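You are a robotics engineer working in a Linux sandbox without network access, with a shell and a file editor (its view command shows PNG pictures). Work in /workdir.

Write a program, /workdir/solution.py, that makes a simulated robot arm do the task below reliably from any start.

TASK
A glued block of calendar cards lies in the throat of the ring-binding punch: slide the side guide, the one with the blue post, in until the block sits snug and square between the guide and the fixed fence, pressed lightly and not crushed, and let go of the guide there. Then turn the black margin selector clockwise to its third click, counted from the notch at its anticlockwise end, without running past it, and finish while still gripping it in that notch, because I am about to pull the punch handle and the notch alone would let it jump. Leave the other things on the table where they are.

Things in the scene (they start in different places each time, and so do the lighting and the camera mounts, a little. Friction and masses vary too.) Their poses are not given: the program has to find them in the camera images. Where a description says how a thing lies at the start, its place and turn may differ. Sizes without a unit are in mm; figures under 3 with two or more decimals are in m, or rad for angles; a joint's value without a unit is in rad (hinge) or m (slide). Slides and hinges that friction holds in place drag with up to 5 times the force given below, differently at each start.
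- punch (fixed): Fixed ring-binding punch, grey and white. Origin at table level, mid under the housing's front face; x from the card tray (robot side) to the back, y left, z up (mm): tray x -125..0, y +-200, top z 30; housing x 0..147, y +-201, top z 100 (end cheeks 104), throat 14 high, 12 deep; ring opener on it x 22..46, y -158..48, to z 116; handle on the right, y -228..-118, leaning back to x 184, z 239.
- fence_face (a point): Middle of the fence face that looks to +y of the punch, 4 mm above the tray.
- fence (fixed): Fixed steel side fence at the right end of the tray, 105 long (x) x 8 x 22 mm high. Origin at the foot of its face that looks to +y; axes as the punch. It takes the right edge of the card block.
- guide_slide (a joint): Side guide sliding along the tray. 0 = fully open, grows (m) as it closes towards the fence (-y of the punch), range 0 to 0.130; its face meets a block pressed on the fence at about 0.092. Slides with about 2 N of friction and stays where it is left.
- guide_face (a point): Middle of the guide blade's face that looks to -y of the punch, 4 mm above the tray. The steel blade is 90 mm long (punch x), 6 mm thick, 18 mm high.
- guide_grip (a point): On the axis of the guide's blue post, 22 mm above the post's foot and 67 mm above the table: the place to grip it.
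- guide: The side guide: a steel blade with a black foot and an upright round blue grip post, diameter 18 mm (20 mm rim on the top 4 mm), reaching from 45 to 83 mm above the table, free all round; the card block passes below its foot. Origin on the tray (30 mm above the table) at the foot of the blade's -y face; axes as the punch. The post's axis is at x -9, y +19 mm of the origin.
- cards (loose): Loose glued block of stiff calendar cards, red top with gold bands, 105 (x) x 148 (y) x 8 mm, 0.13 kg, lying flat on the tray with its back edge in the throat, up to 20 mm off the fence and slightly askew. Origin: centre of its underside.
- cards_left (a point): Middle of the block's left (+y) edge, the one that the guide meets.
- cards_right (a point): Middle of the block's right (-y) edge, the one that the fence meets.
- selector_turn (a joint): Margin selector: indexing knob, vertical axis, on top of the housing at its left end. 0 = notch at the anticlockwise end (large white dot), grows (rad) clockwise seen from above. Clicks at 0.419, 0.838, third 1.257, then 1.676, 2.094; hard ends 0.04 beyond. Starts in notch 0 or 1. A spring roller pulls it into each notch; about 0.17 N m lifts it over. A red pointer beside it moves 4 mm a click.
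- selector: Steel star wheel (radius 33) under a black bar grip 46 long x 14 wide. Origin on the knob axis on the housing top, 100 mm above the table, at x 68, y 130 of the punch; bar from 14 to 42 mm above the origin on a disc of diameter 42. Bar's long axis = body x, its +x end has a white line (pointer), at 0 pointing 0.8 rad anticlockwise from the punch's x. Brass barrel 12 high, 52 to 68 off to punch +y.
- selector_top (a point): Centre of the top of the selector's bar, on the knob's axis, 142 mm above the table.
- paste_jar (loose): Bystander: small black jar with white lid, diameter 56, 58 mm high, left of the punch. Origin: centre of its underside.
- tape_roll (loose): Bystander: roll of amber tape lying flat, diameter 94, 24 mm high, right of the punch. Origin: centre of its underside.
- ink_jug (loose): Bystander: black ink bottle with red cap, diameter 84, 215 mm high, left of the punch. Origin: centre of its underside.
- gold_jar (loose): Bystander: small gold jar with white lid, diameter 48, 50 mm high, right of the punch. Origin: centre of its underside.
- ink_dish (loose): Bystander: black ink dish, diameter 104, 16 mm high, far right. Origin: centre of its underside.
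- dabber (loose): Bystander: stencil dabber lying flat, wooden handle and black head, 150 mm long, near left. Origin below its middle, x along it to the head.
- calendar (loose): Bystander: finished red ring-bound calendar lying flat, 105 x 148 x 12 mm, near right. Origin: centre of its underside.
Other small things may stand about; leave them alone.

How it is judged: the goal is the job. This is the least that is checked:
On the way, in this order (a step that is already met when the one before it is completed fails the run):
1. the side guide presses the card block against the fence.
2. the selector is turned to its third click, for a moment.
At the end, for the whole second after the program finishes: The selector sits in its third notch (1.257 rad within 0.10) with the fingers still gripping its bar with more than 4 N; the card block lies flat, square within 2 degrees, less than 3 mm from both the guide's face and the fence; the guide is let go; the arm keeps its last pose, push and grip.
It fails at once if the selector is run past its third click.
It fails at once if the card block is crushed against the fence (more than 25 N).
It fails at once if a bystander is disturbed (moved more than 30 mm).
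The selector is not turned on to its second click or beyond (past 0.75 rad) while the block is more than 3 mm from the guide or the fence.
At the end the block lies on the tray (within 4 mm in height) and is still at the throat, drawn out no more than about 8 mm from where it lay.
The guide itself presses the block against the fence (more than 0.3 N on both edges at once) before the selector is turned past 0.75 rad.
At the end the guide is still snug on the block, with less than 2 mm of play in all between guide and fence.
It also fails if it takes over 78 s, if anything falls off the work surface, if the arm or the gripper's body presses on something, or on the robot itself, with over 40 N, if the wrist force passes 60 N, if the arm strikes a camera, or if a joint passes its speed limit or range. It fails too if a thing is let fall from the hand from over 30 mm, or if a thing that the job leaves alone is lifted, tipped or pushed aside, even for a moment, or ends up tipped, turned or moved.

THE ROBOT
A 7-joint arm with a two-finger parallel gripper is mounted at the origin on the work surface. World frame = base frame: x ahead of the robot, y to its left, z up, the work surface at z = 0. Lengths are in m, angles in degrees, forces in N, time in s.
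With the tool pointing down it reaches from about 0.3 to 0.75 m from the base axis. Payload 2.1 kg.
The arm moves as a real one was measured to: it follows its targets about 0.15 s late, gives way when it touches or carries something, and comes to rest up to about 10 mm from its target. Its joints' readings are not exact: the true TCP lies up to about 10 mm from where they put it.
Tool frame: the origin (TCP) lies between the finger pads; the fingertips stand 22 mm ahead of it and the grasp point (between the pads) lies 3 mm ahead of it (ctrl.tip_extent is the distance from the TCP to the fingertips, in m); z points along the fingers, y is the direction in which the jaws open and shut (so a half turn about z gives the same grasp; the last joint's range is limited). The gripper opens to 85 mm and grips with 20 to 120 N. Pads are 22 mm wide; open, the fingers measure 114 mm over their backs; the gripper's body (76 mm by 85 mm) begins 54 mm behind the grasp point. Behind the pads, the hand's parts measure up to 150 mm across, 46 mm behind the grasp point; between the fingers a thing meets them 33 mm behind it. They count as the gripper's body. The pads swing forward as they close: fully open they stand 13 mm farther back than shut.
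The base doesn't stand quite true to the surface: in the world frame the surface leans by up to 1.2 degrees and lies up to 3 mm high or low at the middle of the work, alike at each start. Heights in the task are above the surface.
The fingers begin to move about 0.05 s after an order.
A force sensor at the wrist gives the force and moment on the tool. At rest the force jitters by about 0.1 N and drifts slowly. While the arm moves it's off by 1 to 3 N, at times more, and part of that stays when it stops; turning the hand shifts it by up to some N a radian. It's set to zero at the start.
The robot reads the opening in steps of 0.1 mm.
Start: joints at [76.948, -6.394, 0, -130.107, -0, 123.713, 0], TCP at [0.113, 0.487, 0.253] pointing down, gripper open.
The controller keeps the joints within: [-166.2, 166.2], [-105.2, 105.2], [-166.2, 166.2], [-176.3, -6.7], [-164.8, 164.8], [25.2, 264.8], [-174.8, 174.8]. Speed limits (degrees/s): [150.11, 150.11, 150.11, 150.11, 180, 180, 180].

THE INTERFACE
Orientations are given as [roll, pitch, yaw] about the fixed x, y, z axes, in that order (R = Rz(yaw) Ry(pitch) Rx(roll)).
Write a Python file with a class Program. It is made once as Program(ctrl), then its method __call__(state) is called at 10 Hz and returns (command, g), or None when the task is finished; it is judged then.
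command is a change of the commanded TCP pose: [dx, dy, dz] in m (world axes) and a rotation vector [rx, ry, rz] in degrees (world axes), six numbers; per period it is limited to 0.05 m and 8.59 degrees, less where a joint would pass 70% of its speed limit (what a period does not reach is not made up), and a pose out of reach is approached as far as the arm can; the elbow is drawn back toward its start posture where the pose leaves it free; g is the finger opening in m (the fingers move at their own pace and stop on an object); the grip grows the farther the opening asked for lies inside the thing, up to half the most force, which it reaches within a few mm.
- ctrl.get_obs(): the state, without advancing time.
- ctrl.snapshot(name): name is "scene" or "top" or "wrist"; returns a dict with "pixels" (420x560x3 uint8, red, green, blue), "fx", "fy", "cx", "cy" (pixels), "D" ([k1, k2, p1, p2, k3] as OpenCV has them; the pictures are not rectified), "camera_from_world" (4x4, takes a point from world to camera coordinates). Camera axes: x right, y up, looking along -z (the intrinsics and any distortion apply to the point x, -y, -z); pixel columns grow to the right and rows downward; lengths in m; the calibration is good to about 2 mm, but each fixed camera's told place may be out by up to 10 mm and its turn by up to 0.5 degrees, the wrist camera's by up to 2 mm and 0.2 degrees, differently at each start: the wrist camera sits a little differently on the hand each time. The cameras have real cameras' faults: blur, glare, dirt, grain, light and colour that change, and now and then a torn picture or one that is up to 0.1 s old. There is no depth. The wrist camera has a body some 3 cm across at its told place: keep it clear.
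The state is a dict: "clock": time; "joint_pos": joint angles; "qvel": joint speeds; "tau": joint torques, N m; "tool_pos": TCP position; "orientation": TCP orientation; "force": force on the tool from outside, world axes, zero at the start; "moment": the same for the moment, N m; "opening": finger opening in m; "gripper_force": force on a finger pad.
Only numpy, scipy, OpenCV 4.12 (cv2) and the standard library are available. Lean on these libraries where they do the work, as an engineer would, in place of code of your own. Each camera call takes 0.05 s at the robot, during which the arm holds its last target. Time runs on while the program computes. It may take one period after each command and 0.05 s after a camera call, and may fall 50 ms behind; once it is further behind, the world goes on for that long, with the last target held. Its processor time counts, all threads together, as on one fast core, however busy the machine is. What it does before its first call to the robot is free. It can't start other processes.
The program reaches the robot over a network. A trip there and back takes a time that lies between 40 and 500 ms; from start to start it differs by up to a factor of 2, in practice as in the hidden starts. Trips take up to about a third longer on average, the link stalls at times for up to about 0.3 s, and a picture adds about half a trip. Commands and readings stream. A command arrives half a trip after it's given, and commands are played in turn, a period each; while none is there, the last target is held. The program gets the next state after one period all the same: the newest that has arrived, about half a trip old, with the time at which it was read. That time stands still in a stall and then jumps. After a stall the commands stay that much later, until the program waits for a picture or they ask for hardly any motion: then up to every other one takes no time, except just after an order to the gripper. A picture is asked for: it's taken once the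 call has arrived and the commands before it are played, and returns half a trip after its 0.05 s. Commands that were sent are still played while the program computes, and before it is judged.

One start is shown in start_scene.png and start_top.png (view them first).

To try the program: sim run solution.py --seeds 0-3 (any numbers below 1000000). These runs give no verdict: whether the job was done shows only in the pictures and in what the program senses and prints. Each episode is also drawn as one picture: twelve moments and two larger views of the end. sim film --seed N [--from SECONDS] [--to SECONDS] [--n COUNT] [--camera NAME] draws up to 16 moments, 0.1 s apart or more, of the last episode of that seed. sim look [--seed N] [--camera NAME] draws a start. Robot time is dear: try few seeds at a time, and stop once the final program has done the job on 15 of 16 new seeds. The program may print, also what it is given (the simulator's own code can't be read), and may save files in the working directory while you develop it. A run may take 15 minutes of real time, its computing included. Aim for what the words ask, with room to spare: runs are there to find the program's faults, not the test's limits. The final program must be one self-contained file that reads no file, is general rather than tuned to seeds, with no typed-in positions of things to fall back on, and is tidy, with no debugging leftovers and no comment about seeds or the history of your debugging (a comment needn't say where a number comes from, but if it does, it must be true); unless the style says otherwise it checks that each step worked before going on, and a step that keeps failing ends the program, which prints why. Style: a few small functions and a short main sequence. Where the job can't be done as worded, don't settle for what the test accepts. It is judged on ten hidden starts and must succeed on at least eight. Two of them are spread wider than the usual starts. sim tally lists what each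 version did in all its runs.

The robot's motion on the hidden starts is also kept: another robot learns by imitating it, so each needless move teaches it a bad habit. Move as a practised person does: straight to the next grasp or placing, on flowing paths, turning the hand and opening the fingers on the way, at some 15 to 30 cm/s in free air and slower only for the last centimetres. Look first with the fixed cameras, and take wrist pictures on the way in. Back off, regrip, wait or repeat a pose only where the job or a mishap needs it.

View /workdir/start_scene.png

View /workdir/start_top.png

```bash
cd /workdir; ls -la; sim --help; sim run --help; sim look --help; sim film --help; nproc; python3 -c "import scipy,cv2,numpy;print(scipy.__version__,cv2.__version__,numpy.__version__)"
```

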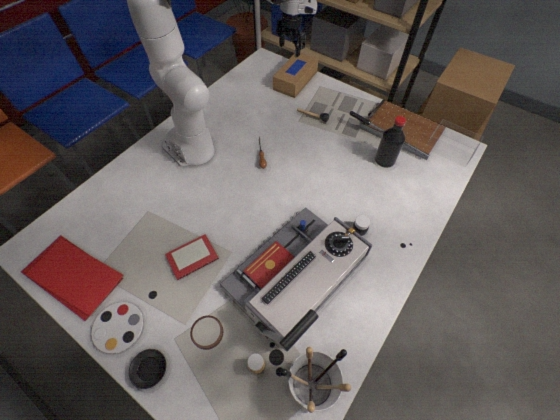

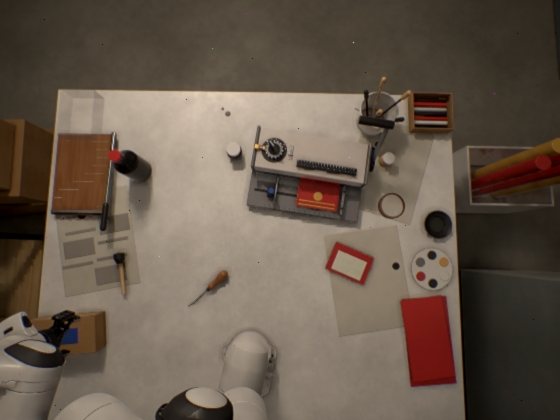

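```text
total 600
drwxr-xr-x  3 agent agent   4096 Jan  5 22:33 .
drwxr-xr-x 23 root  root    4096 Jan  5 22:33 ..
drwxr-xr-x  2 agent agent   4096 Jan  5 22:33 pics
-rw-r--r--  1 agent agent 360664 Jan  1  1970 start_scene.png
-rw-r--r--  1 agent agent 236571 Jan  1  1970 start_top.png
usage: sim [-h] {run,look,film,tally} ...

positional arguments:
  {run,look,film,tally}

options:
  -h, --help            show this help message and exit
usage: sim run [-h] [--seeds SEEDS] [--film] program

positional arguments:
  program

options:
  -h, --help     show this help message and exit
  --seeds SEEDS
  --film
usage: sim look [-h] [--seed SEED] [--camera CAMERA]

options:
  -h, --help       show this help message and exit
  --seed SEED
  --camera CAMERA
usage: sim film [-h] [--seed SEED] [--from START] [--to STOP] [--n N]
                [--camera CAMERA]

options:
  -h, --help       show this help message and exit
  --seed SEED
  --from START
  --to STOP
  --n N
  --camera CAMERA
4
1.16.1 4.12.0 2.3.5
```

```bash
cd /workdir; for s in 0 1 2; do sim look --seed $s --camera top; done; sim look --seed 0 --camera wrist; sim look --seed 0; ls pics; sim tally
```

```bash
cd /workdir; mkdir -p dev data; cat > dev/grab.py <<'E'
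import pickle, time, os, numpy as np
class Program:
    def __init__(s, ctrl):
        s.c=ctrl
    def __call__(s, st):
        d={n:s.c.snapshot(n) for n in ("scene","top","wrist")}
        d['st']=st
        np.set_printoptions(precision=4,suppress=True)
        print(st, s.c.get_obs()['clock'], s.c.tip_extent, [a for a in dir(s.c) if not a.startswith('_')])
        for n in ("scene","top","wrist"):
            print(n,{k:v for k,v in d[n].items() if k!='pixels'})
        pickle.dump(d,open('/workdir/data/g_%d.pkl'%int(time.time()*1000),'wb'))
        return None
E
sim run dev/grab.py --seeds 0; ls data pics
```

```text
picture: /workdir/pics/look_1.png
picture: /workdir/pics/look_2.png
picture: /workdir/pics/look_3.png
picture: /workdir/pics/look_4.png
picture: /workdir/pics/look_5.png
look_1.png
look_2.png
look_3.png
look_4.png
look_5.png
no runs yet
```

```text
seed 0: ran (1.94 s)
  peaks (forces smoothed over 0.04 s; joint_speed as a share of its limit): {'wrist_N': 0.05, 'joint_speed': 0.0}
  printed:
    {'clock': 0.0, 'joint_pos': array([  76.9481,   -6.437 ,   -0.0012, -130.1995,   -0.    ,  123.714 ,
              0.0003]), 'qvel': array([-0.0351, -0.0373, -0.0413, -0.0127,  0.0194,  0.066 ,  0.0001]), 'tau': array([  0.2525, -26.9005,   0.249 ,  23.0718,   0.6629,   2.4497,
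             0.0976]), 'tool_pos': array([0.1128, 0.4865, 0.253 ]), 'orientation': array([-179.9999,    0.0484,   76.9467]), 'force': array([0., 0., 0.]), 'moment': array([-0.0022, -0.0014, -0.0034]), 'gripper_force': 0.0, 'opening': 0.08542799999999999} 0.5667 0.022 ['PlanningError', 'get_obs', 'snapshot', 'tip_extent']
    scene {'fx': 342.83375, 'fy': 342.37875, 'cx': 279.4825, 'cy': 208.345, 'D': array([-0.0513,  0.063 , -0.0003,  0.0013, -0.0217]), 'camera_from_world': array([[ 0.8372,  0.5468,  0.0093, -0.3462],
           [-0.4646,  0.7023,  0.5394,  0.2158],
           [ 0.2884, -0.456 ,  0.842 , -1.3795],
           [ 0.    ,  0.    ,  0.    ,  1.    ]])}
    top {'fx': 342.83375, 'fy': 342.37875, 'cx': 279.4825, 'cy': 208.345, 'D': array([-0.0513,  0.063 , -0.0003,  0.0013, -0.0217]), 'camera_from_world': array([[-0.0102, -0.9999,  0.0023, -0.0906],
           [ 0.9919, -0.0098,  0.1263, -0.4919],
           [-0.1263,  0.0036,  0.992 , -1.187 ],
           [ 0.    ,  0.    ,  0.    ,  1.    ]])}
    wrist {'fx': 343.5075, 'fy': 342.60625, 'cx': 277.67125000000004, 'cy': 212.4225, 'D': array([-0.0511,  0.0548, -0.    ,  0.0004, -0.0177]), 'camera_from_world': array([[-0.9742,  0.2257, -0.0005, -0.0028],
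           [-0.217 , -0.9374, -0.2723,  0.5152],
           [-0.0619, -0.2652,  0.9622, -0.2423],
           [ 0.    ,  0.    ,  0.    ,  1.    ]])}
1 run
data:
g_1799188432094.pkl

pics:
look_1.png
look_2.png
look_3.png
look_4.png
look_5.png
```

```bash
cd /workdir; python3 -c "
import cv2,numpy as np
ims=[cv2.imread(f'pics/look_{i}.png') for i in range(1,6)]
print([i.shape for i in ims])
cv2.imwrite('pics/m.png',np.vstack([np.hstack(ims[:2]),np.hstack(ims[2:4])]))
a=cv2.imread('start_top.png')[90:250,220:430]; b=cv2.imread('start_scene.png')[195:355,190:400]
cv2.imwrite('pics/z.png',cv2.resize(np.vstack([a,b]),None,fx=5,fy=5,interpolation=cv2.INTER_CUBIC))
"
```

View /workdir/pics/m.png

View /workdir/pics/z.png

```text
[(420, 560, 3), (420, 560, 3), (420, 560, 3), (420, 560, 3), (420, 560, 3)]
```

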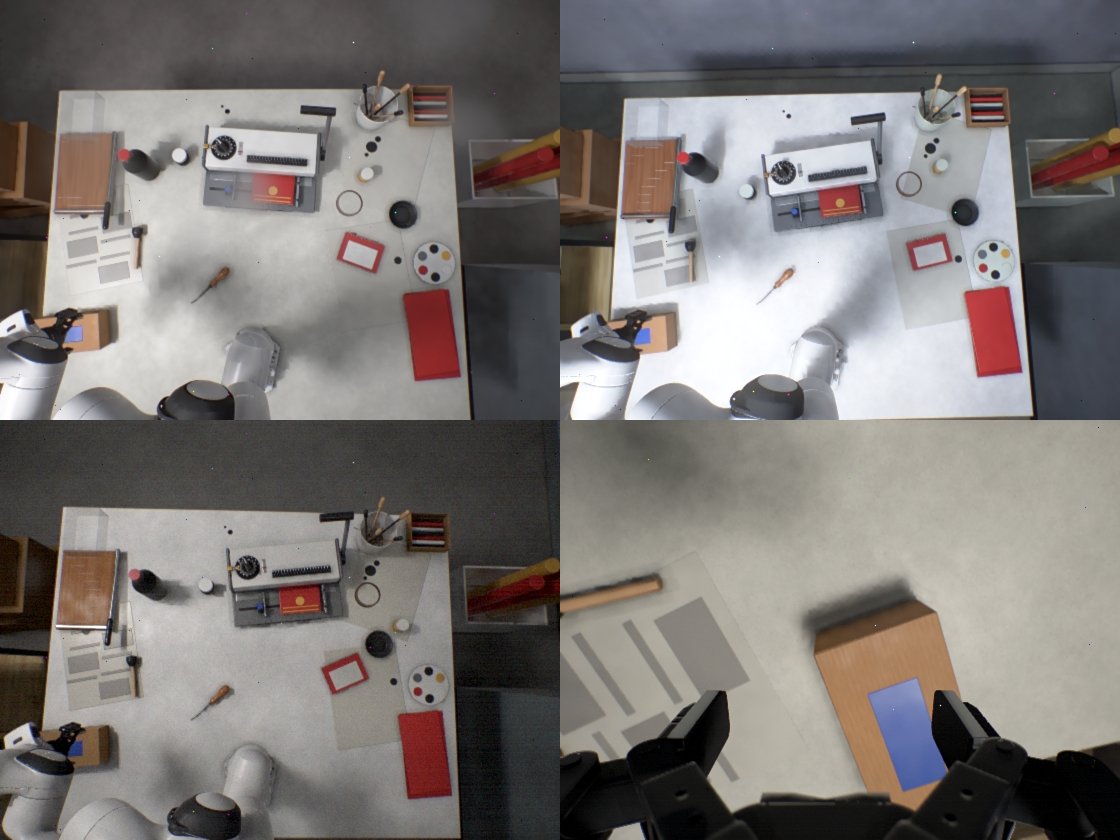

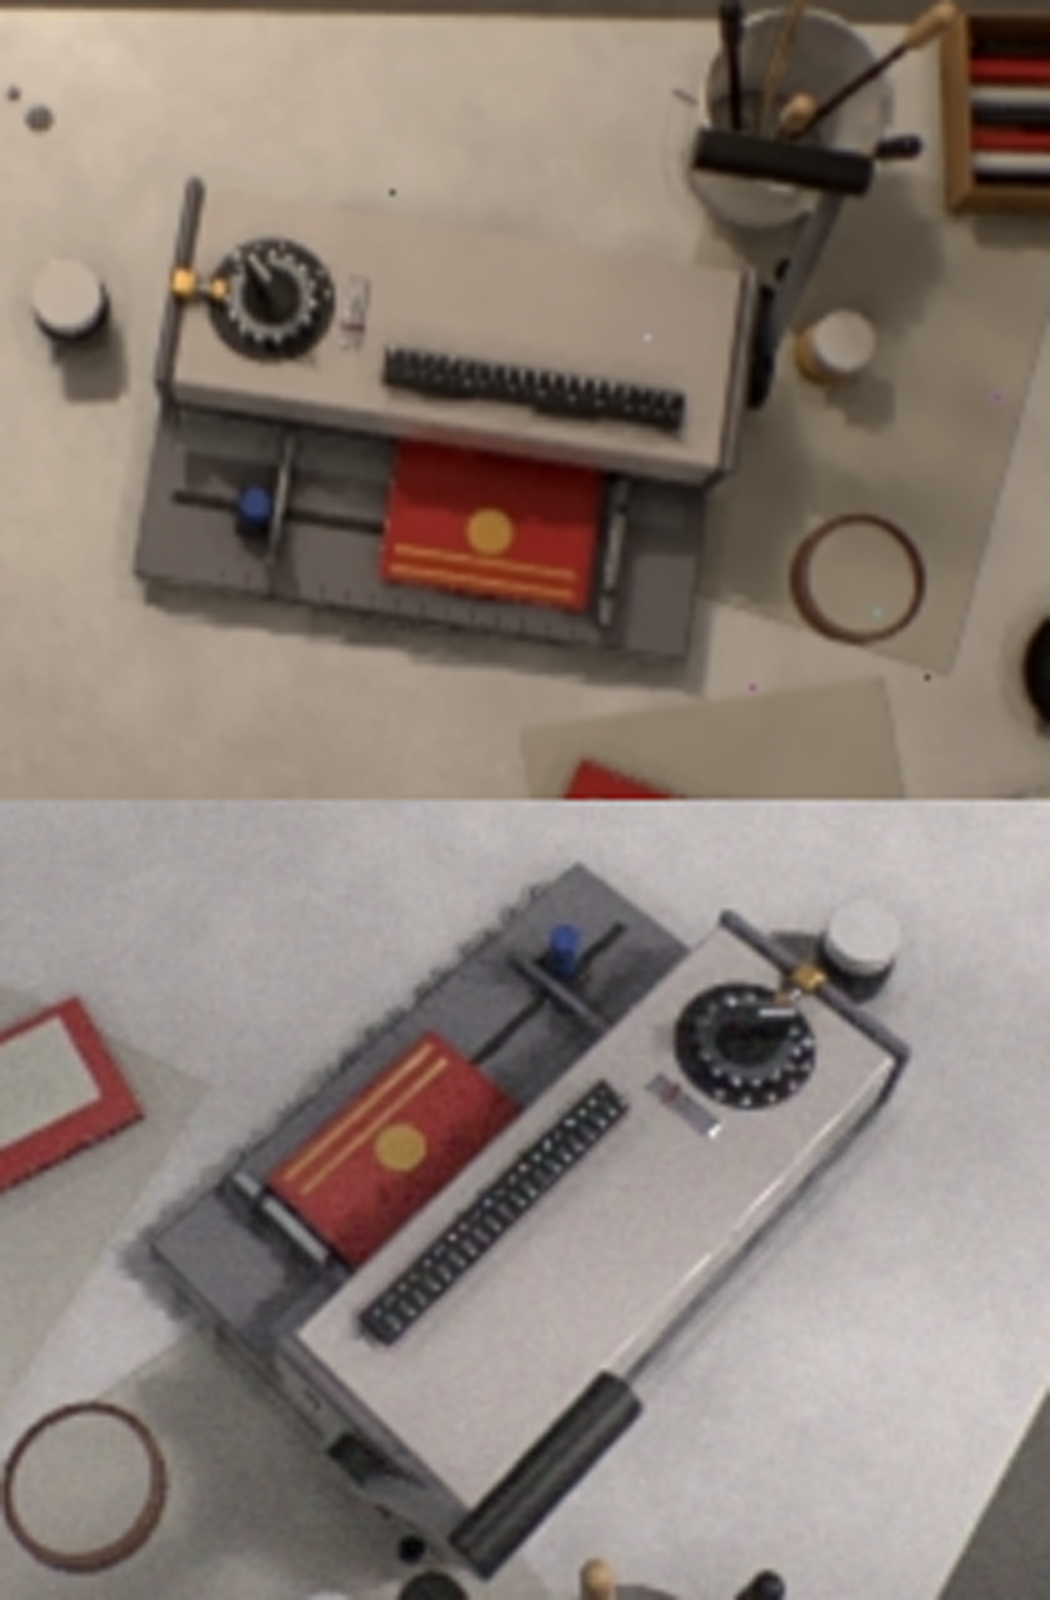

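```bash
cd /workdir; mkdir -p data/top; time (for s in $(seq 0 39); do p=$(sim look --seed $s --camera top | awk '{print $2}'); mv $p data/top/$s.png; done)
cat > dev/vis0.py <<'E'
import numpy as np, cv2
from scipy.spatial.transform import Rotation
def project(shot, pts):
    pts=np.asarray(pts,float)
    T=shot['camera_from_world']
    c=(pts.reshape(-1,3)@T[:3,:3].T+T[:3,3])*[1,-1,-1]
    x,y=c[:,0]/c[:,2],c[:,1]/c[:,2]
    k1,k2,p1,p2,k3=shot['D']; r=np.minimum(x*x+y*y,1.5)
    g=1+r*(k1+r*(k2+r*k3))
    u=x*g+2*p1*x*y+p2*(r+2*x*x); v=y*g+p1*(r+2*y*y)+2*p2*x*y
    return np.stack([u*shot['fx']+shot['cx'],v*shot['fy']+shot['cy']],-1).reshape(pts.shape[:-1]+(2,))
def coarse(shot):
    cell=0.005
    X,Y=np.meshgrid(np.arange(0.15,1.05,cell),np.arange(-0.6,0.6,cell),indexing='ij')
    uv=project(shot,np.stack([X,Y,0*X+0.105],-1)).astype(np.float32)
    g=np.log(cv2.GaussianBlur(shot['pixels'][...,1].astype(np.float32),(0,0),0.7)+20)
    plan=cv2.remap(g,uv,None,cv2.INTER_LINEAR,borderMode=cv2.BORDER_REPLICATE)
    plan-=cv2.GaussianBlur(plan,(0,0),10)
    n=50
    A,B=np.mgrid[-n:n+1,-n:n+1]*cell
    best=[]
    for yaw in np.radians(np.arange(-44,45,2)):
        x=A*np.cos(yaw)+B*np.sin(yaw); y=-A*np.sin(yaw)+B*np.cos(yaw)
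        t=np.ones_like(x,np.float32)
        t[(x<-0.003)&(x>-0.125)&(abs(y)<0.19)]=0.4
        t[(x>0)&(x<0.147)&(abs(abs(y)-0.197)<0.005)]=0.4
        t[np.hypot(x-0.068,y-0.13)<0.043]=0
        t[(abs(x-0.034)<0.012)&(abs(y+0.055)<0.103)]=0
        t=cv2.GaussianBlur(t,(0,0),0.7); t-=cv2.GaussianBlur(t,(0,0),10)
        r=cv2.matchTemplate(plan,t,cv2.TM_CCOEFF_NORMED)
        _,s,_,(j,i)=cv2.minMaxLoc(r)
        r[max(0,i-10):i+10,max(0,j-10):j+10]=0
        best.append((s,X[i+n,j+n],Y[i+n,j+n],yaw,r.max()))
    return max(best)
E
cat > dev/t0.py <<'E'
import pickle,glob,time
from vis0 import *
cv2.setNumThreads(1)
d=pickle.load(open(glob.glob('/workdir/data/g_*')[0],'rb'))
out=[]
for s in range(40):
    sh=dict(d['top']); im=cv2.imread(f'/workdir/data/top/{s}.png'); sh['pixels']=im[...,::-1]
    t=time.time(); sc,x,y,yaw,s2=coarse(sh); print(s,np.round([sc,s2,x,y,np.degrees(yaw),time.time()-t],3))
    R=Rotation.from_euler('z',yaw)
    p=project(sh,R.apply([[0,.2,.1],[.147,.2,.1],[.147,-.2,.1],[0,-.2,.1]])+[x,y,0])
    im=im.copy();cv2.polylines(im,[p.round().astype(np.int32)],True,(0,255,0))
    out.append(im[80:260,100:420])
cv2.imwrite('/workdir/pics/m.png',np.vstack([np.hstack(out[i:i+5]) for i in range(0,40,5)]))
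E
cd dev; python3 t0.py
```

View /workdir/pics/m.png

```text
0 [ 0.669  0.322  0.615 -0.035 -4.     0.038]
1 [ 0.697  0.348  0.555 -0.045  8.     0.035]
2 [ 0.634  0.302  0.635 -0.125  6.     0.035]
3 [ 0.534  0.276  0.645 -0.145  0.     0.035]
4 [ 6.49e-01  3.58e-01  5.95e-01  5.00e-03 -1.20e+01  3.50e-02]
5 [  0.697   0.364   0.505  -0.12  -10.      0.035]
6 [ 0.677  0.35   0.63  -0.115  0.     0.034]
7 [ 0.527  0.224  0.63  -0.085  6.     0.034]
8 [ 0.658  0.352  0.555 -0.015  6.     0.034]
9 [ 0.676  0.323  0.61  -0.135  8.     0.034]
10 [  0.67    0.333   0.59   -0.06  -10.      0.036]
11 [ 0.644  0.369  0.56  -0.05  -2.     0.035]
12 [ 0.639  0.344  0.53  -0.02   8.     0.035]
13 [  0.646   0.366   0.55   -0.145 -12.      0.034]
14 [ 0.616  0.351  0.53  -0.05  -8.     0.034]
15 [ 0.58   0.335  0.545 -0.06  -2.     0.034]
16 [ 0.599  0.348  0.535 -0.175 -2.     0.033]
17 [  0.709   0.348   0.555   0.025 -10.      0.034]
18 [  0.659   0.342   0.645  -0.075 -12.      0.033]
19 [0.59  0.286 0.595 0.07  4.    0.034]
20 [  0.683   0.423   0.5    -0.05  -12.      0.035]
21 [ 0.513  0.265  0.575 -0.03  -6.     0.035]
22 [ 0.567  0.302  0.565 -0.18   4.     0.034]
23 [ 0.587  0.306  0.565  0.05  -6.     0.034]
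24 [ 0.536  0.277  0.53   0.03  -6.     0.034]
25 [ 0.564  0.317  0.5   -0.08  -2.     0.034]
26 [ 0.678  0.356  0.61  -0.12   0.     0.034]
27 [ 0.539  0.27   0.565 -0.085  8.     0.035]
28 [ 0.547  0.303  0.565 -0.125  8.     0.035]
29 [ 0.566  0.293  0.545 -0.075 -6.     0.034]
30 [  0.586   0.337   0.535  -0.12  -10.      0.034]
31 [ 0.635  0.357  0.59  -0.13   2.     0.036]
32 [ 0.561  0.281  0.57   0.07  -4.     0.036]
33 [ 0.661  0.327  0.64  -0.155 -8.     0.035]
34 [  0.617   0.33    0.615  -0.065 -14.      0.035]
35 [7.23e-01 3.50e-01 5.70e-01 5.00e-03 1.20e+01 3.40e-02]
36 [0.62  0.26  0.495 0.075 2.    0.035]
37 [ 0.648  0.358  0.555 -0.115 -8.     0.035]
38 [0.64  0.302 0.5   0.11  6.    0.034]
39 [ 0.565  0.253  0.525  0.01  -4.     0.034]

real	1m25.730s
user	0m0.938s
sys	0m0.216s
```

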